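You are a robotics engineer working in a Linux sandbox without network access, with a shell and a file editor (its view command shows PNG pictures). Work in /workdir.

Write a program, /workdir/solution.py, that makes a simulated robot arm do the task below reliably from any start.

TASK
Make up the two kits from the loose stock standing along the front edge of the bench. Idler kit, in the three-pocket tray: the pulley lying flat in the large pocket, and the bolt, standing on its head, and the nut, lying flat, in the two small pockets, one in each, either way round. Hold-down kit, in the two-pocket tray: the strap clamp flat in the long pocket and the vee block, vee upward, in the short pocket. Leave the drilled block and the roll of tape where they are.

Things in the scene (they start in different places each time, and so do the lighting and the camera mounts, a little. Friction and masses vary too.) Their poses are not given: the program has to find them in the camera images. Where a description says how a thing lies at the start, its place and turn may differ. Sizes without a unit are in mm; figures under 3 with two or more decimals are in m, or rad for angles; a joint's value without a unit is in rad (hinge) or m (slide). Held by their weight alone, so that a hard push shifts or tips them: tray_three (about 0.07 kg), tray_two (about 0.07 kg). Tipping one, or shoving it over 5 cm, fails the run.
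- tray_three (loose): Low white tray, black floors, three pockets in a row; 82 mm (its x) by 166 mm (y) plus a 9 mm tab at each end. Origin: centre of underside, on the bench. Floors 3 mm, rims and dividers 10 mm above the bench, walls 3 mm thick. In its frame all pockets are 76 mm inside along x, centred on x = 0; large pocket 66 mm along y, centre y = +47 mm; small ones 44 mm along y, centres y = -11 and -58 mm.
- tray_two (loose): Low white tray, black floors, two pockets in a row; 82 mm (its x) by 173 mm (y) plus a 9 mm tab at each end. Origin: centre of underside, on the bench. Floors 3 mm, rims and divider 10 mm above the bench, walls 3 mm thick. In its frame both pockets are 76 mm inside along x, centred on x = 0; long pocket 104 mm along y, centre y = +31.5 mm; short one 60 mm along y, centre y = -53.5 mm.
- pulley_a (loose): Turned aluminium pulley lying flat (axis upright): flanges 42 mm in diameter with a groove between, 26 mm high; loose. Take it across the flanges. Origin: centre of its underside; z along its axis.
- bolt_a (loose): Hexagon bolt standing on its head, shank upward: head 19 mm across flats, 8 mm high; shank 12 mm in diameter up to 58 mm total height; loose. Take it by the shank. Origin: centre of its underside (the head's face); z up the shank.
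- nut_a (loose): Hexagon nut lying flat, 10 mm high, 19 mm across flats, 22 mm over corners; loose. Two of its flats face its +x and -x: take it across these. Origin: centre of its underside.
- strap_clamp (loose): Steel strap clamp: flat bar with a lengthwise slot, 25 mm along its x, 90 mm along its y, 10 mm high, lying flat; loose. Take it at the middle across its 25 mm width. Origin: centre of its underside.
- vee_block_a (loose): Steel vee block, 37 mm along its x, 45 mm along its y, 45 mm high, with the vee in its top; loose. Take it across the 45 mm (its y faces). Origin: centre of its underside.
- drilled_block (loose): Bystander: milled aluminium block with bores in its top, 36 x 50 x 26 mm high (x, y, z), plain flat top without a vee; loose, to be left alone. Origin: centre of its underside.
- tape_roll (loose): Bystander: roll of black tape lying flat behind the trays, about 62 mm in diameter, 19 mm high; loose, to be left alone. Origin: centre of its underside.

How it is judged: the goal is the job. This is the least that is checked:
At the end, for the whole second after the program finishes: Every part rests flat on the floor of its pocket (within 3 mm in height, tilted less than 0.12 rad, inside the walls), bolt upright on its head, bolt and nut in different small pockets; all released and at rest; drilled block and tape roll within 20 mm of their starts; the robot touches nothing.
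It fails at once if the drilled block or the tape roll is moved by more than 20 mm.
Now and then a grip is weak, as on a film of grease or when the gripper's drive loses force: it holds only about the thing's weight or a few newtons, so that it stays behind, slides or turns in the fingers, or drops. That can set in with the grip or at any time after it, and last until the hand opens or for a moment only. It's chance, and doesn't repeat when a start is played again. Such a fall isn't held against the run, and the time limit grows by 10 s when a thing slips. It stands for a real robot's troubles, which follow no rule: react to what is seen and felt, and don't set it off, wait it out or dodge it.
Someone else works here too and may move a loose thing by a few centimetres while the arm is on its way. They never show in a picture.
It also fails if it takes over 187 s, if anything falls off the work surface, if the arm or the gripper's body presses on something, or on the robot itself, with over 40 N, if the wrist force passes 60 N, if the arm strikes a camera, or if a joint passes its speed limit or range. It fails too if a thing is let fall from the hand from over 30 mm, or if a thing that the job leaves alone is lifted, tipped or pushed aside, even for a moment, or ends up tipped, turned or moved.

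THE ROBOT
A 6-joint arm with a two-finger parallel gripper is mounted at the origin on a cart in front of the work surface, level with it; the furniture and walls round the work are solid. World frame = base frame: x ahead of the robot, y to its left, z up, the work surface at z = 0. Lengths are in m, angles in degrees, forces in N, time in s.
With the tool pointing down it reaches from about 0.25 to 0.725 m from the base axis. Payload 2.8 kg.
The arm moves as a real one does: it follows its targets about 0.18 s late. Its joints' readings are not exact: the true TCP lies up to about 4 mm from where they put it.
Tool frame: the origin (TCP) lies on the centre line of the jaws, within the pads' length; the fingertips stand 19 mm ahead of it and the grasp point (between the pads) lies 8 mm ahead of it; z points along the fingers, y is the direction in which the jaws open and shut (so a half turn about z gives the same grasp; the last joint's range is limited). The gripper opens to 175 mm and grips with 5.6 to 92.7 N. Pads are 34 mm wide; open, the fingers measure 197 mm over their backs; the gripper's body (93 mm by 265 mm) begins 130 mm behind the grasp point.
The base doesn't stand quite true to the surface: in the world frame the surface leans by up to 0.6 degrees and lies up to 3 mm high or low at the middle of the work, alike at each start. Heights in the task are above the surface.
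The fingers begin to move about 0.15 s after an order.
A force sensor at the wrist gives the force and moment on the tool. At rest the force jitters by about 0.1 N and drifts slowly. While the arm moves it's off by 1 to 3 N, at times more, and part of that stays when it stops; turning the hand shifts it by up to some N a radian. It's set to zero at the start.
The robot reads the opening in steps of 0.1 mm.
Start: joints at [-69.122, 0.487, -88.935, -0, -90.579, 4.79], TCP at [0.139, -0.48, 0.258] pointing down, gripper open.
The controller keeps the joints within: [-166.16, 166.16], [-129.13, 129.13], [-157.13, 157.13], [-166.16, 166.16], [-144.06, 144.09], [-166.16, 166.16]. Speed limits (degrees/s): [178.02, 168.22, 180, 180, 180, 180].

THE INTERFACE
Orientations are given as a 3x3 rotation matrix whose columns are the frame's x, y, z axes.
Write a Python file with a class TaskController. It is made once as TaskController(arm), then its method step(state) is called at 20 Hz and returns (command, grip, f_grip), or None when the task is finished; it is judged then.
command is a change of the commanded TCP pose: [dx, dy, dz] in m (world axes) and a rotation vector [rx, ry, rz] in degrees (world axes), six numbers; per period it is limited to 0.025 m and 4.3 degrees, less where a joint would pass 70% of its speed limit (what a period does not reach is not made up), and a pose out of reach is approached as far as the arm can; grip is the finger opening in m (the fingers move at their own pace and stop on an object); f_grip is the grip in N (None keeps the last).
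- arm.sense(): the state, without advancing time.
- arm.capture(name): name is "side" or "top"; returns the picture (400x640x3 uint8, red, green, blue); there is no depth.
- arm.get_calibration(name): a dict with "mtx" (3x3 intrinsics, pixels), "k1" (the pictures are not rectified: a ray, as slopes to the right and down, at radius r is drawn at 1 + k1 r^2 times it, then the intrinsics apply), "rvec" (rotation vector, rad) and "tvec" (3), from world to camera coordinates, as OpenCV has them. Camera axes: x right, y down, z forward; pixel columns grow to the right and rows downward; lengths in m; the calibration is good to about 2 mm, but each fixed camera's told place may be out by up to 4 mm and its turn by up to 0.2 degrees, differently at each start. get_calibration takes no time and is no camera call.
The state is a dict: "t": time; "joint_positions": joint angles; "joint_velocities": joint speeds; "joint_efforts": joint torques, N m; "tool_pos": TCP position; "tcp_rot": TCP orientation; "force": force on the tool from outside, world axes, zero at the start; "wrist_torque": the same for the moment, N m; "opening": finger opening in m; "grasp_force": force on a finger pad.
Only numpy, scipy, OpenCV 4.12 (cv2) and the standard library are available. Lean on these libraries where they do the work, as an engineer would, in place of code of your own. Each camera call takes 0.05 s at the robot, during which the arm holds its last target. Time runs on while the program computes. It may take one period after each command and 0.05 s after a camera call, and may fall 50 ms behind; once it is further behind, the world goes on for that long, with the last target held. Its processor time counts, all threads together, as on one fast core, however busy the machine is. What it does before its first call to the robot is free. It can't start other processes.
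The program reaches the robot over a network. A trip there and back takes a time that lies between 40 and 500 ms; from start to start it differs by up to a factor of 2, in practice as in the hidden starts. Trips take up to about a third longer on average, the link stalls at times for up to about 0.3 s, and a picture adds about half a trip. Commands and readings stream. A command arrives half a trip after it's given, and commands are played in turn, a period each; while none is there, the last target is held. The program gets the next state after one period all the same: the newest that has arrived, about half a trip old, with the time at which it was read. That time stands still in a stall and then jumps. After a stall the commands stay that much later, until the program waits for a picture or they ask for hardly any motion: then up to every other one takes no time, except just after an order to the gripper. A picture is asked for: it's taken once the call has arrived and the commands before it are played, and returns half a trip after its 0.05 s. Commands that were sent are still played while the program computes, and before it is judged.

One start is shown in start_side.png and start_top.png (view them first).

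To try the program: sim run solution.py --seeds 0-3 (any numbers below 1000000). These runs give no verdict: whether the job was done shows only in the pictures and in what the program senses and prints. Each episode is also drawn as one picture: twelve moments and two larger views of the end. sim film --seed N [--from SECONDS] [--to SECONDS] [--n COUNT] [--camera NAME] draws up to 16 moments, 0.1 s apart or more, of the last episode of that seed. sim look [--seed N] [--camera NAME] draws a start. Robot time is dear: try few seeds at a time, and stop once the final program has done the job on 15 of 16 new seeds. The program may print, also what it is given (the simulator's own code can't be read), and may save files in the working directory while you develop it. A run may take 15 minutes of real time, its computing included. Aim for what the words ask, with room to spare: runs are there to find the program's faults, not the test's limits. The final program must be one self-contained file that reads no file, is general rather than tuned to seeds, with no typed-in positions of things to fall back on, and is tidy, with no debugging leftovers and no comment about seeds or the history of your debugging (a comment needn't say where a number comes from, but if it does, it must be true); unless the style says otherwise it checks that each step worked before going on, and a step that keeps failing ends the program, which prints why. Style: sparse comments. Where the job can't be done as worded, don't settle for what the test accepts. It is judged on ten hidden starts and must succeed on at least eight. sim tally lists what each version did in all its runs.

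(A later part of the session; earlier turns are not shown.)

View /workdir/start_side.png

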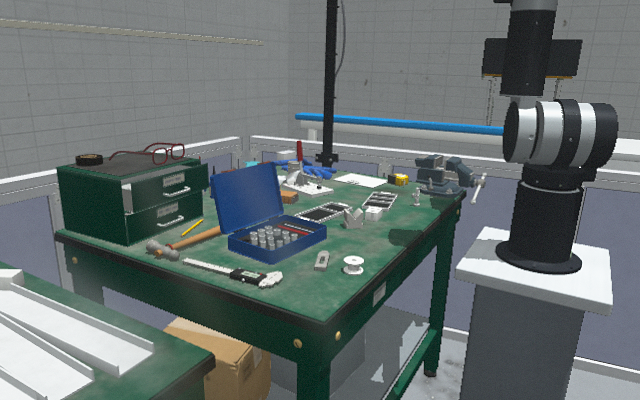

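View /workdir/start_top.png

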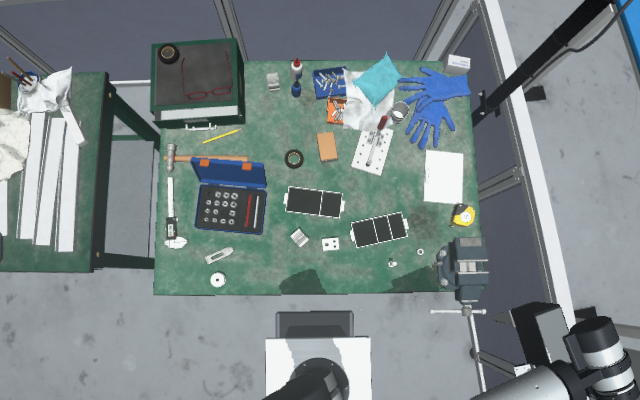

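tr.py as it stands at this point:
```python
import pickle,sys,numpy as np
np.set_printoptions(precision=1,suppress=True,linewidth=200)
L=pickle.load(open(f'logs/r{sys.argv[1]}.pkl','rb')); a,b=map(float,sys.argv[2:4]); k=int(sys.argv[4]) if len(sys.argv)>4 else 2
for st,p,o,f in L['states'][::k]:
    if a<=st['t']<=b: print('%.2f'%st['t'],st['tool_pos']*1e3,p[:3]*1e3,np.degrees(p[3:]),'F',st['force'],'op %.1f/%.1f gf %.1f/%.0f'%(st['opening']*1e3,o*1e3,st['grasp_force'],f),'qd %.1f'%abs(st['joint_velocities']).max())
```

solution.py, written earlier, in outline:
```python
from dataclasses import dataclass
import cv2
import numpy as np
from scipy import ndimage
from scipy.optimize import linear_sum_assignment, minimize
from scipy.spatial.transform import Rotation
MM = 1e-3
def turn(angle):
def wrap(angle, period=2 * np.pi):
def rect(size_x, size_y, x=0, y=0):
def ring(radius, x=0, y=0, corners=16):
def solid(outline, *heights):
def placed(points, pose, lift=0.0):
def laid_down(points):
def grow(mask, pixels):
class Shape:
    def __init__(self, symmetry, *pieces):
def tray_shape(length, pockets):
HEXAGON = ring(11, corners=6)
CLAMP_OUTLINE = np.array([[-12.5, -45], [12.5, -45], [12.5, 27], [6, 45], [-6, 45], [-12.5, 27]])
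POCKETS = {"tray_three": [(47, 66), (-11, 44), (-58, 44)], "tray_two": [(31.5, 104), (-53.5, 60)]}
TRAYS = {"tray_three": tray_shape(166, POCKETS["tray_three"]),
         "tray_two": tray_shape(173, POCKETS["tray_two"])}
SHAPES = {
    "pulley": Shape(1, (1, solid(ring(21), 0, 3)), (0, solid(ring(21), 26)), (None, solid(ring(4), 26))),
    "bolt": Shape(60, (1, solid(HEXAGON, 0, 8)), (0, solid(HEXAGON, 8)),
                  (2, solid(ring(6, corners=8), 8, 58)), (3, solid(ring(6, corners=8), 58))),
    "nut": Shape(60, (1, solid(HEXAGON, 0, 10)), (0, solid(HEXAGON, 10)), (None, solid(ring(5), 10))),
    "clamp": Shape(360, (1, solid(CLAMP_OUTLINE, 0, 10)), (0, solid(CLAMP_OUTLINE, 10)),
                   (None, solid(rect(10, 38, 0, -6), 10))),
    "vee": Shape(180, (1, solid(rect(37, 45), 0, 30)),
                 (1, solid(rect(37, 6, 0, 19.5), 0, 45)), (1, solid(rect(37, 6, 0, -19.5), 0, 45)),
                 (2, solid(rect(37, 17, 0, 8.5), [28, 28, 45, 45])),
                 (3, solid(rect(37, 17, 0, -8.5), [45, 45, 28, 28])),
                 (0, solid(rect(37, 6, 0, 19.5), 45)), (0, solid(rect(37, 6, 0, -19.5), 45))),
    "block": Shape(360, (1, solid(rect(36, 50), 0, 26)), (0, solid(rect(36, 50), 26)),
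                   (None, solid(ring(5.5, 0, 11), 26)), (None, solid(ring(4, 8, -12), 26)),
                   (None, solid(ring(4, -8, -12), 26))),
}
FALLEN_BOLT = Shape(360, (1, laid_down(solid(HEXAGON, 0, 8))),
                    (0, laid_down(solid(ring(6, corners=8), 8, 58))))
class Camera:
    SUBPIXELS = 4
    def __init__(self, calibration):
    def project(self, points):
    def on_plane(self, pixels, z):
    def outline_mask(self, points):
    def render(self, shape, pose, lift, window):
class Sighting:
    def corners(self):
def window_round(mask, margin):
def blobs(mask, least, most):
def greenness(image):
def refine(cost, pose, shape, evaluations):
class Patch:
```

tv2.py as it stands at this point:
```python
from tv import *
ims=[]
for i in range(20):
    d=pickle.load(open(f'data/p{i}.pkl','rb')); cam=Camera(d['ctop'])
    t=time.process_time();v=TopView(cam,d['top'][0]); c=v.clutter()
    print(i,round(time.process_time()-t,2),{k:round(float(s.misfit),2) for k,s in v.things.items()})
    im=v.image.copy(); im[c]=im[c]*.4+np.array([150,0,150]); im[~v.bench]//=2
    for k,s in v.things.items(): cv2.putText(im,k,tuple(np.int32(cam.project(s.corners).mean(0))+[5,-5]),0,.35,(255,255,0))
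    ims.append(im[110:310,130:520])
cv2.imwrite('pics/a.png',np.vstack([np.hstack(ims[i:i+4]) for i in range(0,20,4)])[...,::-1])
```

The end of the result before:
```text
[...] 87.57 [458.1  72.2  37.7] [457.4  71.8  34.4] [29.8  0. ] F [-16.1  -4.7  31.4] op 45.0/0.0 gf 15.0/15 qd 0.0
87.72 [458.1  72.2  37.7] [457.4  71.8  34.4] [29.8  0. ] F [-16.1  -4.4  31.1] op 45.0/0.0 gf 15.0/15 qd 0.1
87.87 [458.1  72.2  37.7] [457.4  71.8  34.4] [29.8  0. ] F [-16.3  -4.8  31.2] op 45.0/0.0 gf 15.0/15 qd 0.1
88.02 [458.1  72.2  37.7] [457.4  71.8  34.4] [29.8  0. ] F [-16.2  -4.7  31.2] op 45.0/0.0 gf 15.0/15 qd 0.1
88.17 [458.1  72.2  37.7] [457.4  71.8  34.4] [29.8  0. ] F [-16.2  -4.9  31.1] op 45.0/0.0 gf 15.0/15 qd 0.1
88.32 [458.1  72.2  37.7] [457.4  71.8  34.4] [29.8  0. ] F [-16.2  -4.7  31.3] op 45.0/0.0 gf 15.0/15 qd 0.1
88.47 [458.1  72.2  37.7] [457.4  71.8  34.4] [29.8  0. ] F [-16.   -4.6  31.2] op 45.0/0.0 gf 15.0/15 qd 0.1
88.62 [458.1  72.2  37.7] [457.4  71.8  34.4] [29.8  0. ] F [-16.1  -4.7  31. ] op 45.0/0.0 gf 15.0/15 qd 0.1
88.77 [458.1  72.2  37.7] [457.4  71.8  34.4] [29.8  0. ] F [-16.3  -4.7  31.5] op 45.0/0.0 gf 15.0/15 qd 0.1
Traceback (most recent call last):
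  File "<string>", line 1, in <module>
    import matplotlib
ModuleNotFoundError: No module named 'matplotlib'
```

```bash
cd /workdir; python3 tr.py 2 26 50 4; cat > ch.py <<'E'
import pickle,sys,numpy as np,cv2
from solution import *
tiles=[]
for r in sys.argv[1:]:
    L=pickle.load(open(f'logs/r{r}.pkl','rb')); cam=Camera(L['cal']['side'])
    for before,now,nm,pose,lift,hidden,c in L['changes']:
        if not nm: continue
        s=Sighting({**SHAPES,**TRAYS}[nm[0]],pose,lift,0); c=side_change(cam,before,now,s,hidden)
        if c<.5: continue
        o=np.int32(cam.project(s.corners).mean(0))-24
        cr=lambda im:cv2.resize(im[o[1]:o[1]+48,o[0]:o[0]+48],None,fx=5,fy=5,interpolation=0)
        a=cr(before);b=cr(now)
        for m,col in((cam.outline_mask(s.corners),(255,0,0)),(hidden,(0,0,255))): cv2.drawContours(b,cv2.findContours(cr(np.uint8(m)),0,1)[0],-1,col,1)
        cv2.putText(a,f'{r} {nm[0]} {c:.2f}',(3,15),0,.55,(255,255,0),2); tiles.append(np.hstack([a,b]))
tiles+=[tiles[0]*0]*(-len(tiles)%4)
cv2.imwrite('pics/a.png',np.vstack([np.hstack(tiles[i:i+4]) for i in range(0,len(tiles),4)])[...,::-1])
E
python3 ch.py 1 2
```

View /workdir/pics/a.png

```text
26.00 [279.8  36.6 103.1] [270.    0.  101.4] [0. 0.] F [0.3 6.2 0.5] op 46.4/46.4 gf 0.0/8 qd 39.9
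27.50 [270.   -0.1 101.7] [273.5  14.5 101.4] [1.3 0. ] F [ 1.3  4.9 -0. ] op 46.4/92.0 gf 0.0/8 qd 0.1
27.70 [270.   -0.1 101.7] [286.9  70.3 101.3] [6.1 0. ] F [ 1.6  4.8 -0.2] op 46.4/92.0 gf 0.0/8 qd 0.3
27.90 [269.8   4.9 101.3] [302.  132.8 101.2] [11.5  0. ] F [ 0.6  2.7 -0.4] op 71.8/92.0 gf 0.0/8 qd 19.9
28.10 [280.1  44.  101.6] [317.  195.3 101. ] [16.8  0. ] F [2.  4.9 0.6] op 91.7/92.0 gf 0.0/8 qd 48.8
28.30 [294.8 103.4 101.8] [330.5 251.1 100.9] [21.6  0. ] F [ 1.5  4.9 -0.6] op 92.0/92.0 gf 0.0/8 qd 44.6
28.50 [309.7 165.3 101.9] [334.  265.6 100.9] [22.9  0. ] F [2.6 6.  0.8] op 92.0/92.0 gf 0.0/8 qd 42.1
29.13 [333.6 263.7 101.6] [334.  265.6  95.8] [22.9  0. ] F [0.8 6.5 0.1] op 92.0/92.0 gf 0.0/8 qd 0.9
29.33 [334.  264.8 101.5] [334.  265.6  76.1] [22.9  0. ] F [ 0.5  6.1 -0.1] op 92.0/92.0 gf 0.0/8 qd 0.5
29.53 [335.1 266.3 100.1] [334.  265.6  54. ] [22.9  0. ] F [1.1 6.3 0.9] op 92.0/92.0 gf 0.0/8 qd 5.2
29.73 [335.  266.3  85.4] [334.  265.6  32.1] [22.9  0. ] F [0.6 6.9 0.2] op 92.0/92.0 gf 0.0/8 qd 12.4
29.93 [334.2 265.5  63.2] [334.  265.6  18.9] [22.9  0. ] F [ 0.7  6.1 -0.1] op 92.0/92.0 gf 0.0/8 qd 14.1
30.13 [334.1 265.5  41.3] [334.  265.6  18.1] [22.9  0. ] F [ 0.9  6.7 -0.6] op 92.0/92.0 gf 0.0/8 qd 14.1
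30.33 [333.7 265.1  23.7] [334.  265.6  18.1] [22.9  0. ] F [ 0.6  6.2 -0.5] op 92.0/92.0 gf 0.0/8 qd 7.2
30.53 [334.1 265.5  19.1] [334.  265.6  18.1] [22.9  0. ] F [ 0.7  6.6 -0.2] op 92.0/92.0 gf 0.0/8 qd 1.1
30.73 [334.3 265.7  18.9] [334.  265.6  17.4] [22.9  0. ] F [0.6 6.6 0. ] op 92.0/92.0 gf 0.0/8 qd 0.2
30.93 [334.1 265.5  18.6] [334.  265.6  17. ] [22.9  0. ] F [0.9 6.5 0.1] op 92.0/92.0 gf 0.0/8 qd 0.1
31.13 [334.1 265.5  18.1] [334.  265.6  16.6] [22.9  0. ] F [0.8 6.6 0.1] op 92.0/92.0 gf 0.0/8 qd 0.6
31.33 [334.  265.4  17.5] [334.  265.6  15.9] [22.9  0. ] F [ 0.6  6.5 -0.3] op 92.0/92.0 gf 0.0/8 qd 0.3
31.53 [334.1 265.5  17.1] [334.  265.6  15.6] [22.9  0. ] F [0.6 6.4 0.1] op 92.0/92.0 gf 0.0/8 qd 0.4
31.73 [333.9 265.5  16.4] [334.  265.6  14.9] [22.9  0. ] F [0.1 6.4 0.3] op 92.0/92.0 gf 0.0/8 qd 0.3
31.93 [333.9 265.5  16. ] [334.  265.6  14.5] [22.9  0. ] F [0.5 6.4 0. ] op 92.0/92.0 gf 0.0/8 qd 0.3
32.13 [334.  265.6  15.8] [334.  265.6  15.9] [22.9  0. ] F [-0.7  6.1  9.1] op 92.0/92.0 gf 4.5/8 qd 0.1
32.33 [334.  265.6  15.8] [334.  265.6  16.8] [22.9  0. ] F [-2.   5.6 16. ] op 92.0/92.0 gf 7.9/8 qd 0.1
32.53 [334.  265.6  15.8] [334.  265.6  17. ] [22.9  0. ] F [-2.2  5.6 16.2] op 92.0/89.6 gf 8.1/8 qd 0.1
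32.73 [334.  265.6  15.8] [334.  265.6  17. ] [22.9  0. ] F [-2.3  5.3 16.1] op 92.0/79.8 gf 8.1/8 qd 0.1
32.93 [334.  265.6  15.8] [334.  265.6  17. ] [22.9  0. ] F [-2.1  5.5 16.3] op 92.0/70.1 gf 8.1/8 qd 0.1
33.13 [334.  265.6  15.8] [334.  265.6  17. ] [22.9  0. ] F [ 0.8  5.7 14. ] op 84.0/60.3 gf 7.0/8 qd 0.1
33.33 [334.  265.6  15.8] [334.  265.6  17. ] [22.9  0. ] F [ 0.6  6.  14.1] op 74.3/50.6 gf 7.0/8 qd 0.2
33.53 [334.  265.6  15.8] [334.  265.6  17. ] [22.9  0. ] F [ 0.5  6.1 13.8] op 64.6/40.9 gf 7.0/8 qd 0.1
33.73 [334.  265.6  15.8] [334.  265.6  17. ] [22.9  0. ] F [ 0.5  5.9 14.1] op 54.8/0.0 gf 7.0/25 qd 0.1
33.93 [334.  265.6  15.8] [334.  265.6  17. ] [22.9  0. ] F [ 0.6  6.  14.2] op 45.1/0.0 gf 6.9/25 qd 0.2
34.13 [334.  265.6  15.8] [334.  265.6  17. ] [22.9  0. ] F [ 0.4  6.1 14.1] op 41.1/0.0 gf 25.6/25 qd 0.2
34.33 [334.  265.6  15.8] [334.  265.6  18.9] [22.9  0. ] F [ 0.4  6.4 13.9] op 41.1/0.0 gf 25.6/25 qd 0.1
34.53 [334.  265.6  15.8] [334.  265.6  32.2] [22.9  0. ] F [ 0.6  6.2 14. ] op 41.1/0.0 gf 25.6/25 qd 0.0
34.73 [334.  265.6  15.9] [334.  265.6  49.6] [22.9  0. ] F [ 1.9  7.1 -0. ] op 41.0/0.0 gf 25.2/25 qd 1.2
34.93 [332.5 264.1  23.9] [334.  265.6  66.9] [22.9  0. ] F [ 0.5  5.4 -0.7] op 41.0/0.0 gf 25.0/25 qd 9.6
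35.13 [334.  265.6  42.5] [334.  265.6  77.2] [22.9  0. ] F [ 0.6  6.  -0.2] op 41.0/0.0 gf 25.0/25 qd 11.6
35.33 [334.1 265.7  60.1] [333.8 263.9  77.9] [23.1  0. ] F [ 0.7  6.  -0.5] op 41.0/0.0 gf 25.0/25 qd 11.0
35.53 [334.3 265.9  73.9] [330.6 235.7  77.9] [27.1  0. ] F [1.  5.9 0.2] op 41.0/0.0 gf 25.0/25 qd 5.5
35.73 [333.8 265.4  77.8] [325.2 188.7  78. ] [33.8  0. ] F [ 0.5  6.2 -0.9] op 41.0/0.0 gf 25.0/25 qd 5.2
35.93 [332.  251.   78.8] [319.9 141.3  78.1] [40.5  0. ] F [0.6 8.1 0.1] op 41.0/0.0 gf 25.0/25 qd 36.9
36.13 [327.8 210.   79.5] [314.5  93.9  78.2] [47.2  0. ] F [ 0.3  7.1 -0.3] op 41.0/0.0 gf 25.0/25 qd 56.1
36.33 [323.2 163.1  80. ] [309.1  46.6  78.3] [53.9  0. ] F [-0.2  6.7 -0.9] op 41.0/0.0 gf 25.0/25 qd 62.8
36.53 [318.2 115.6  80.1] [303.7  -0.8  78.5] [60.6  0. ] F [-0.7  7.9 -0.2] op 41.0/0.0 gf 25.0/25 qd 68.1
36.73 [313.2  68.1  80.2] [298.4 -47.9  78.6] [67.3  0. ] F [-1.2  8.  -0.7] op 41.0/0.0 gf 25.0/25 qd 72.6
36.93 [308.3  20.6  80.3] [295.2 -76.1  78.6] [71.3  0. ] F [-1.8  8.4 -0.4] op 41.0/0.0 gf 25.0/25 qd 76.4
37.13 [303.2 -26.7  80.5] [296.6 -78.4  78.6] [71.8  0. ] F [-2.4  7.1 -1.1] op 41.0/0.0 gf 25.0/25 qd 76.0
37.33 [297.  -64.7  80. ] [322.7 -88.8  78.7] [75.7  0. ] F [-3.3  6.7 -0.5] op 41.0/0.0 gf 25.0/25 qd 38.7
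37.53 [294.7 -76.1  79.6] [ 366.3 -106.    78.8] [82.3  0. ] F [-3.5  7.6 -0.3] op 41.0/0.0 gf 25.0/25 qd 10.8
37.73 [310.7 -82.7  80.4] [ 410.1 -123.4   78.9] [88.9  0. ] F [-4.   8.9 -0.8] op 41.0/0.0 gf 25.0/25 qd 33.0
37.93 [347.8 -97.4  80.5] [ 454.  -140.8   79. ] [95.6  0. ] F [-4.5  7.6 -0.1] op 41.0/0.0 gf 25.0/25 qd 44.6
38.13 [ 390.7 -114.5   80.2] [ 487.6 -154.2   79.1] [100.7   0. ] F [-3.9  7.2 -0.1] op 41.0/0.0 gf 25.0/25 qd 41.7
38.33 [ 434.6 -131.8   80.2] [ 492.3 -156.    79.1] [101.4   0. ] F [-4.2  7.1  0.6] op 41.0/0.0 gf 25.0/8 qd 39.0
38.97 [ 492.4 -155.6   80.1] [ 492.3 -156.    79. ] [101.4   0. ] F [-4.6  6.7 -0.2] op 41.0/0.0 gf 25.0/8 qd 0.5
39.17 [ 492.4 -155.9   79.7] [ 492.3 -156.    74.6] [101.4   0. ] F [-4.9  7.2 -0.6] op 41.3/0.0 gf 8.0/8 qd 0.3
39.37 [ 492.3 -156.    79.4] [ 492.3 -156.    63.9] [101.4   0. ] F [-4.5  6.8 -0.2] op 41.3/0.0 gf 8.0/8 qd 0.1
39.57 [ 492.1 -156.    78.2] [ 492.3 -156.    52.8] [101.4   0. ] F [-5.4  7.3 -0.1] op 41.3/0.0 gf 8.0/8 qd 2.7
39.77 [ 492.8 -156.1   69.3] [ 492.3 -156.    41.9] [101.4   0. ] F [-4.4  7.3 -0.1] op 41.3/0.0 gf 8.0/8 qd 6.4
39.97 [ 492.3 -156.    57.7] [ 492.3 -156.    35.3] [101.4   0. ] F [-4.6  6.9 -0.5] op 41.3/0.0 gf 8.0/8 qd 6.6
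40.17 [ 492.3 -156.    46.7] [ 492.3 -156.    34.9] [101.4   0. ] F [-5.   7.3 -0.3] op 41.3/0.0 gf 8.0/8 qd 6.3
40.37 [ 492.1 -156.    37.8] [ 492.3 -156.    34.9] [101.4   0. ] F [-4.8  6.7 -0.8] op 41.3/0.0 gf 8.0/8 qd 3.1
40.57 [ 492.3 -156.    35.5] [ 492.3 -156.    34.6] [101.4   0. ] F [-4.7  7.1 -0.3] op 41.3/0.0 gf 8.0/8 qd 0.5
40.77 [ 492.5 -156.1   35.4] [ 492.3 -156.    33.6] [101.4   0. ] F [-4.4  7.3 -0.2] op 41.3/0.0 gf 8.0/8 qd 0.2
40.97 [ 492.4 -156.1   35.2] [ 492.3 -156.    33.4] [101.4   0. ] F [-4.6  7.1 -0.1] op 41.3/0.0 gf 8.0/8 qd 0.3
41.17 [ 492.3 -156.    34.3] [ 492.3 -156.    32.4] [101.4   0. ] F [-4.3  6.9 -0.2] op 41.3/0.0 gf 8.0/8 qd 0.5
41.37 [ 492.3 -156.    33.8] [ 492.3 -156.    31.9] [101.4   0. ] F [-4.5  6.8  0.1] op 41.3/0.0 gf 8.0/8 qd 0.4
41.57 [ 492.3 -156.    33.1] [ 492.3 -156.    31.2] [101.4   0. ] F [-4.7  7.1  0.2] op 41.3/0.0 gf 8.0/8 qd 0.5
41.77 [ 492.3 -156.    32.3] [ 492.3 -156.    30.5] [101.4   0. ] F [-4.8  6.8 -0.1] op 41.3/0.0 gf 8.0/8 qd 0.3
41.97 [ 492.3 -156.    31.8] [ 492.3 -156.    30. ] [101.4   0. ] F [-4.7  6.9  0. ] op 41.3/0.0 gf 8.0/8 qd 0.5
42.17 [ 492.3 -156.    31. ] [ 492.3 -156.    29.2] [101.4   0. ] F [-4.8  7.  -0.1] op 41.3/0.0 gf 8.0/8 qd 0.4
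42.37 [ 492.3 -156.    30.5] [ 492.3 -156.    28.7] [101.4   0. ] F [-4.8  7.  -0. ] op 41.3/0.0 gf 8.0/8 qd 0.4
42.57 [ 492.3 -156.    29.8] [ 492.3 -156.    27.9] [101.4   0. ] F [-4.8  7.2 -0. ] op 41.3/0.0 gf 8.0/8 qd 0.5
42.77 [ 492.3 -156.    29.1] [ 492.3 -156.    27.3] [101.4   0. ] F [-4.8  6.8 -0.5] op 41.3/0.0 gf 8.0/8 qd 0.3
42.97 [ 492.3 -156.    28.5] [ 492.3 -156.    26.7] [101.4   0. ] F [-4.6  6.6 -0.7] op 41.3/0.0 gf 8.0/8 qd 0.4
43.17 [ 492.3 -156.    27.8] [ 492.3 -156.    25.9] [101.4   0. ] F [-5.2  7.2 -0.2] op 41.3/0.0 gf 8.0/8 qd 0.3
43.37 [ 492.3 -156.    27.2] [ 492.3 -156.    25.4] [101.4   0. ] F [-4.7  7.  -0.1] op 41.3/0.0 gf 8.0/8 qd 0.4
43.57 [ 492.3 -156.    26.5] [ 492.3 -156.    24.6] [101.4   0. ] F [-4.8  6.9 -0.6] op 41.3/0.0 gf 8.0/8 qd 0.5
43.77 [ 492.3 -156.    25.9] [ 492.3 -156.    24. ] [101.4   0. ] F [-4.6  6.9 -0.5] op 41.3/0.0 gf 8.0/8 qd 0.4
43.97 [ 492.3 -156.    25.2] [ 492.3 -156.    23.4] [101.4   0. ] F [-4.7  6.9 -0.1] op 41.3/0.0 gf 8.0/8 qd 0.3
44.17 [ 492.3 -156.    24.6] [ 492.3 -156.    22.7] [101.4   0. ] F [-4.6  7.  -0.1] op 41.3/0.0 gf 8.0/8 qd 0.4
44.37 [ 492.3 -156.2   23.9] [ 492.3 -156.    22.1] [101.4   0. ] F [-4.5  6.9 -0.5] op 41.3/0.0 gf 8.0/8 qd 0.3
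44.57 [ 492.3 -156.2   23.2] [ 492.3 -156.    21.4] [101.4   0. ] F [-4.3  6.9 -0.2] op 41.3/0.0 gf 8.0/8 qd 0.4
44.77 [ 492.3 -156.2   22.6] [ 492.3 -156.    20.8] [101.4   0. ] F [-4.4  6.9 -0.7] op 41.3/0.0 gf 8.0/8 qd 0.5
44.97 [ 492.3 -156.2   22. ] [ 492.3 -156.    20.1] [101.4   0. ] F [-4.5  6.7 -0.7] op 41.3/0.0 gf 8.0/8 qd 0.4
45.17 [ 492.3 -156.2   21.3] [ 492.3 -156.    19.5] [101.4   0. ] F [-4.6  6.9 -0.4] op 41.3/0.0 gf 8.0/8 qd 0.4
45.37 [ 492.3 -156.2   20.7] [ 492.3 -156.    18.8] [101.4   0. ] F [-4.4  7.  -0.1] op 41.3/0.0 gf 8.0/8 qd 0.4
45.57 [ 492.3 -156.2   20. ] [ 492.3 -156.    18.2] [101.4   0. ] F [-4.5  6.7 -0.5] op 41.3/0.0 gf 8.0/8 qd 0.4
45.77 [ 492.3 -156.2   19.4] [ 492.3 -156.    17.5] [101.4   0. ] F [-4.8  6.7 -0.4] op 41.3/0.0 gf 8.0/8 qd 0.4
45.97 [ 492.3 -156.2   18.9] [ 492.3 -156.    18.9] [101.4   0. ] F [-4.8  7.5  5.4] op 41.3/0.0 gf 10.5/8 qd 0.1
46.17 [ 492.3 -156.2   18.9] [ 492.3 -156.    18.9] [101.4   0. ] F [-6.8  8.1 12. ] op 41.3/43.0 gf 13.2/8 qd 0.1
46.37 [ 492.3 -156.2   18.8] [ 492.3 -156.    18.9] [101.4   0. ] F [-6.3  8.3 13.8] op 41.3/46.3 gf 14.0/8 qd 0.1
46.57 [ 492.3 -156.2   18.8] [ 492.3 -156.    18.9] [101.4   0. ] F [-6.3  8.  13.8] op 41.3/46.3 gf 14.0/8 qd 0.0
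46.77 [ 492.9 -156.3   18.9] [ 492.3 -156.    19. ] [101.4   0. ] F [-1.4  7.3 13.4] op 45.8/46.3 gf 6.6/8 qd 0.1
46.97 [ 492.9 -156.3   18.9] [ 492.3 -156.    25.7] [101.4   0. ] F [-1.4  7.  13.5] op 46.3/46.3 gf 6.6/8 qd 0.1
47.17 [ 492.9 -156.3   18.9] [ 492.3 -156.    41. ] [101.4   0. ] F [-1.1  7.4 13.4] op 46.3/46.3 gf 6.6/8 qd 0.1
47.37 [ 491.6 -156.    19.5] [ 492.3 -156.    47.6] [101.4   0. ] F [-4.1  6.7  0. ] op 46.3/46.3 gf 0.0/8 qd 6.0
47.57 [ 491.3 -155.9   33. ] [ 492.3 -156.    51.6] [101.4   0. ] F [-4.1  6.7  0.2] op 46.3/46.3 gf 0.0/8 qd 8.6
47.77 [ 492.8 -156.3   45.6] [ 492.3 -156.    79.2] [101.4   0. ] F [-4.5  7.5  0.9] op 46.3/46.3 gf 0.0/8 qd 3.4
47.97 [ 491.8 -156.    48.9] [ 492.3 -156.   100.8] [101.4   0. ] F [-4.5  6.9 -1. ] op 46.3/46.3 gf 0.0/8 qd 4.8
48.17 [ 491.7 -156.    67.1] [ 491.2 -155.3  102.1] [100.9   0. ] F [-4.3  6.6 -0.5] op 46.3/46.3 gf 0.0/8 qd 16.1
48.37 [ 493.5 -156.4   94.7] [ 473.  -142.4  102. ] [92.5  0. ] F [-4.4  7.4  1.1] op 46.3/46.3 gf 0.0/8 qd 9.8
48.57 [ 492.3 -156.1  101.7] [ 442.5 -121.1  101.9] [78.7  0. ] F [-4.8  6.4 -0.3] op 46.3/46.3 gf 0.0/8 qd 7.6
48.77 [ 481.6 -150.9  102.7] [411.8 -99.5 101.9] [64.7  0. ] F [-2.3  6.8  0.1] op 46.3/46.3 gf 0.0/8 qd 51.8
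48.97 [ 454.6 -132.1  103.2] [381.2 -78.  101.8] [50.7  0. ] F [-4.   7.6 -0.4] op 46.3/46.3 gf 0.0/8 qd 75.5
49.17 [ 425.7 -110.8  103.7] [350.5 -56.5 101.7] [36.7  0. ] F [-2.2  6.9 -0.1] op 46.3/46.3 gf 0.0/8 qd 80.6
49.37 [395.2 -89.  103.7] [319.8 -35.  101.6] [22.7  0. ] F [-1.6  7.4 -0.3] op 46.3/46.3 gf 0.0/8 qd 83.0
49.57 [364.6 -67.2 103.7] [289.4 -13.6 101.5] [8.8 0. ] F [-0.8  7.6  0.6] op 46.3/46.3 gf 0.0/8 qd 85.5
49.77 [333.9 -45.4 103.6] [271.1  -0.8 101.4] [0.5 0. ] F [-0.   5.5  0.2] op 46.3/46.3 gf 0.0/8 qd 88.6
49.97 [303.4 -23.6 103.6] [270.    0.  101.4] [0. 0.] F [0.2 6.2 1.2] op 46.3/46.3 gf 0.0/8 qd 89.6
```

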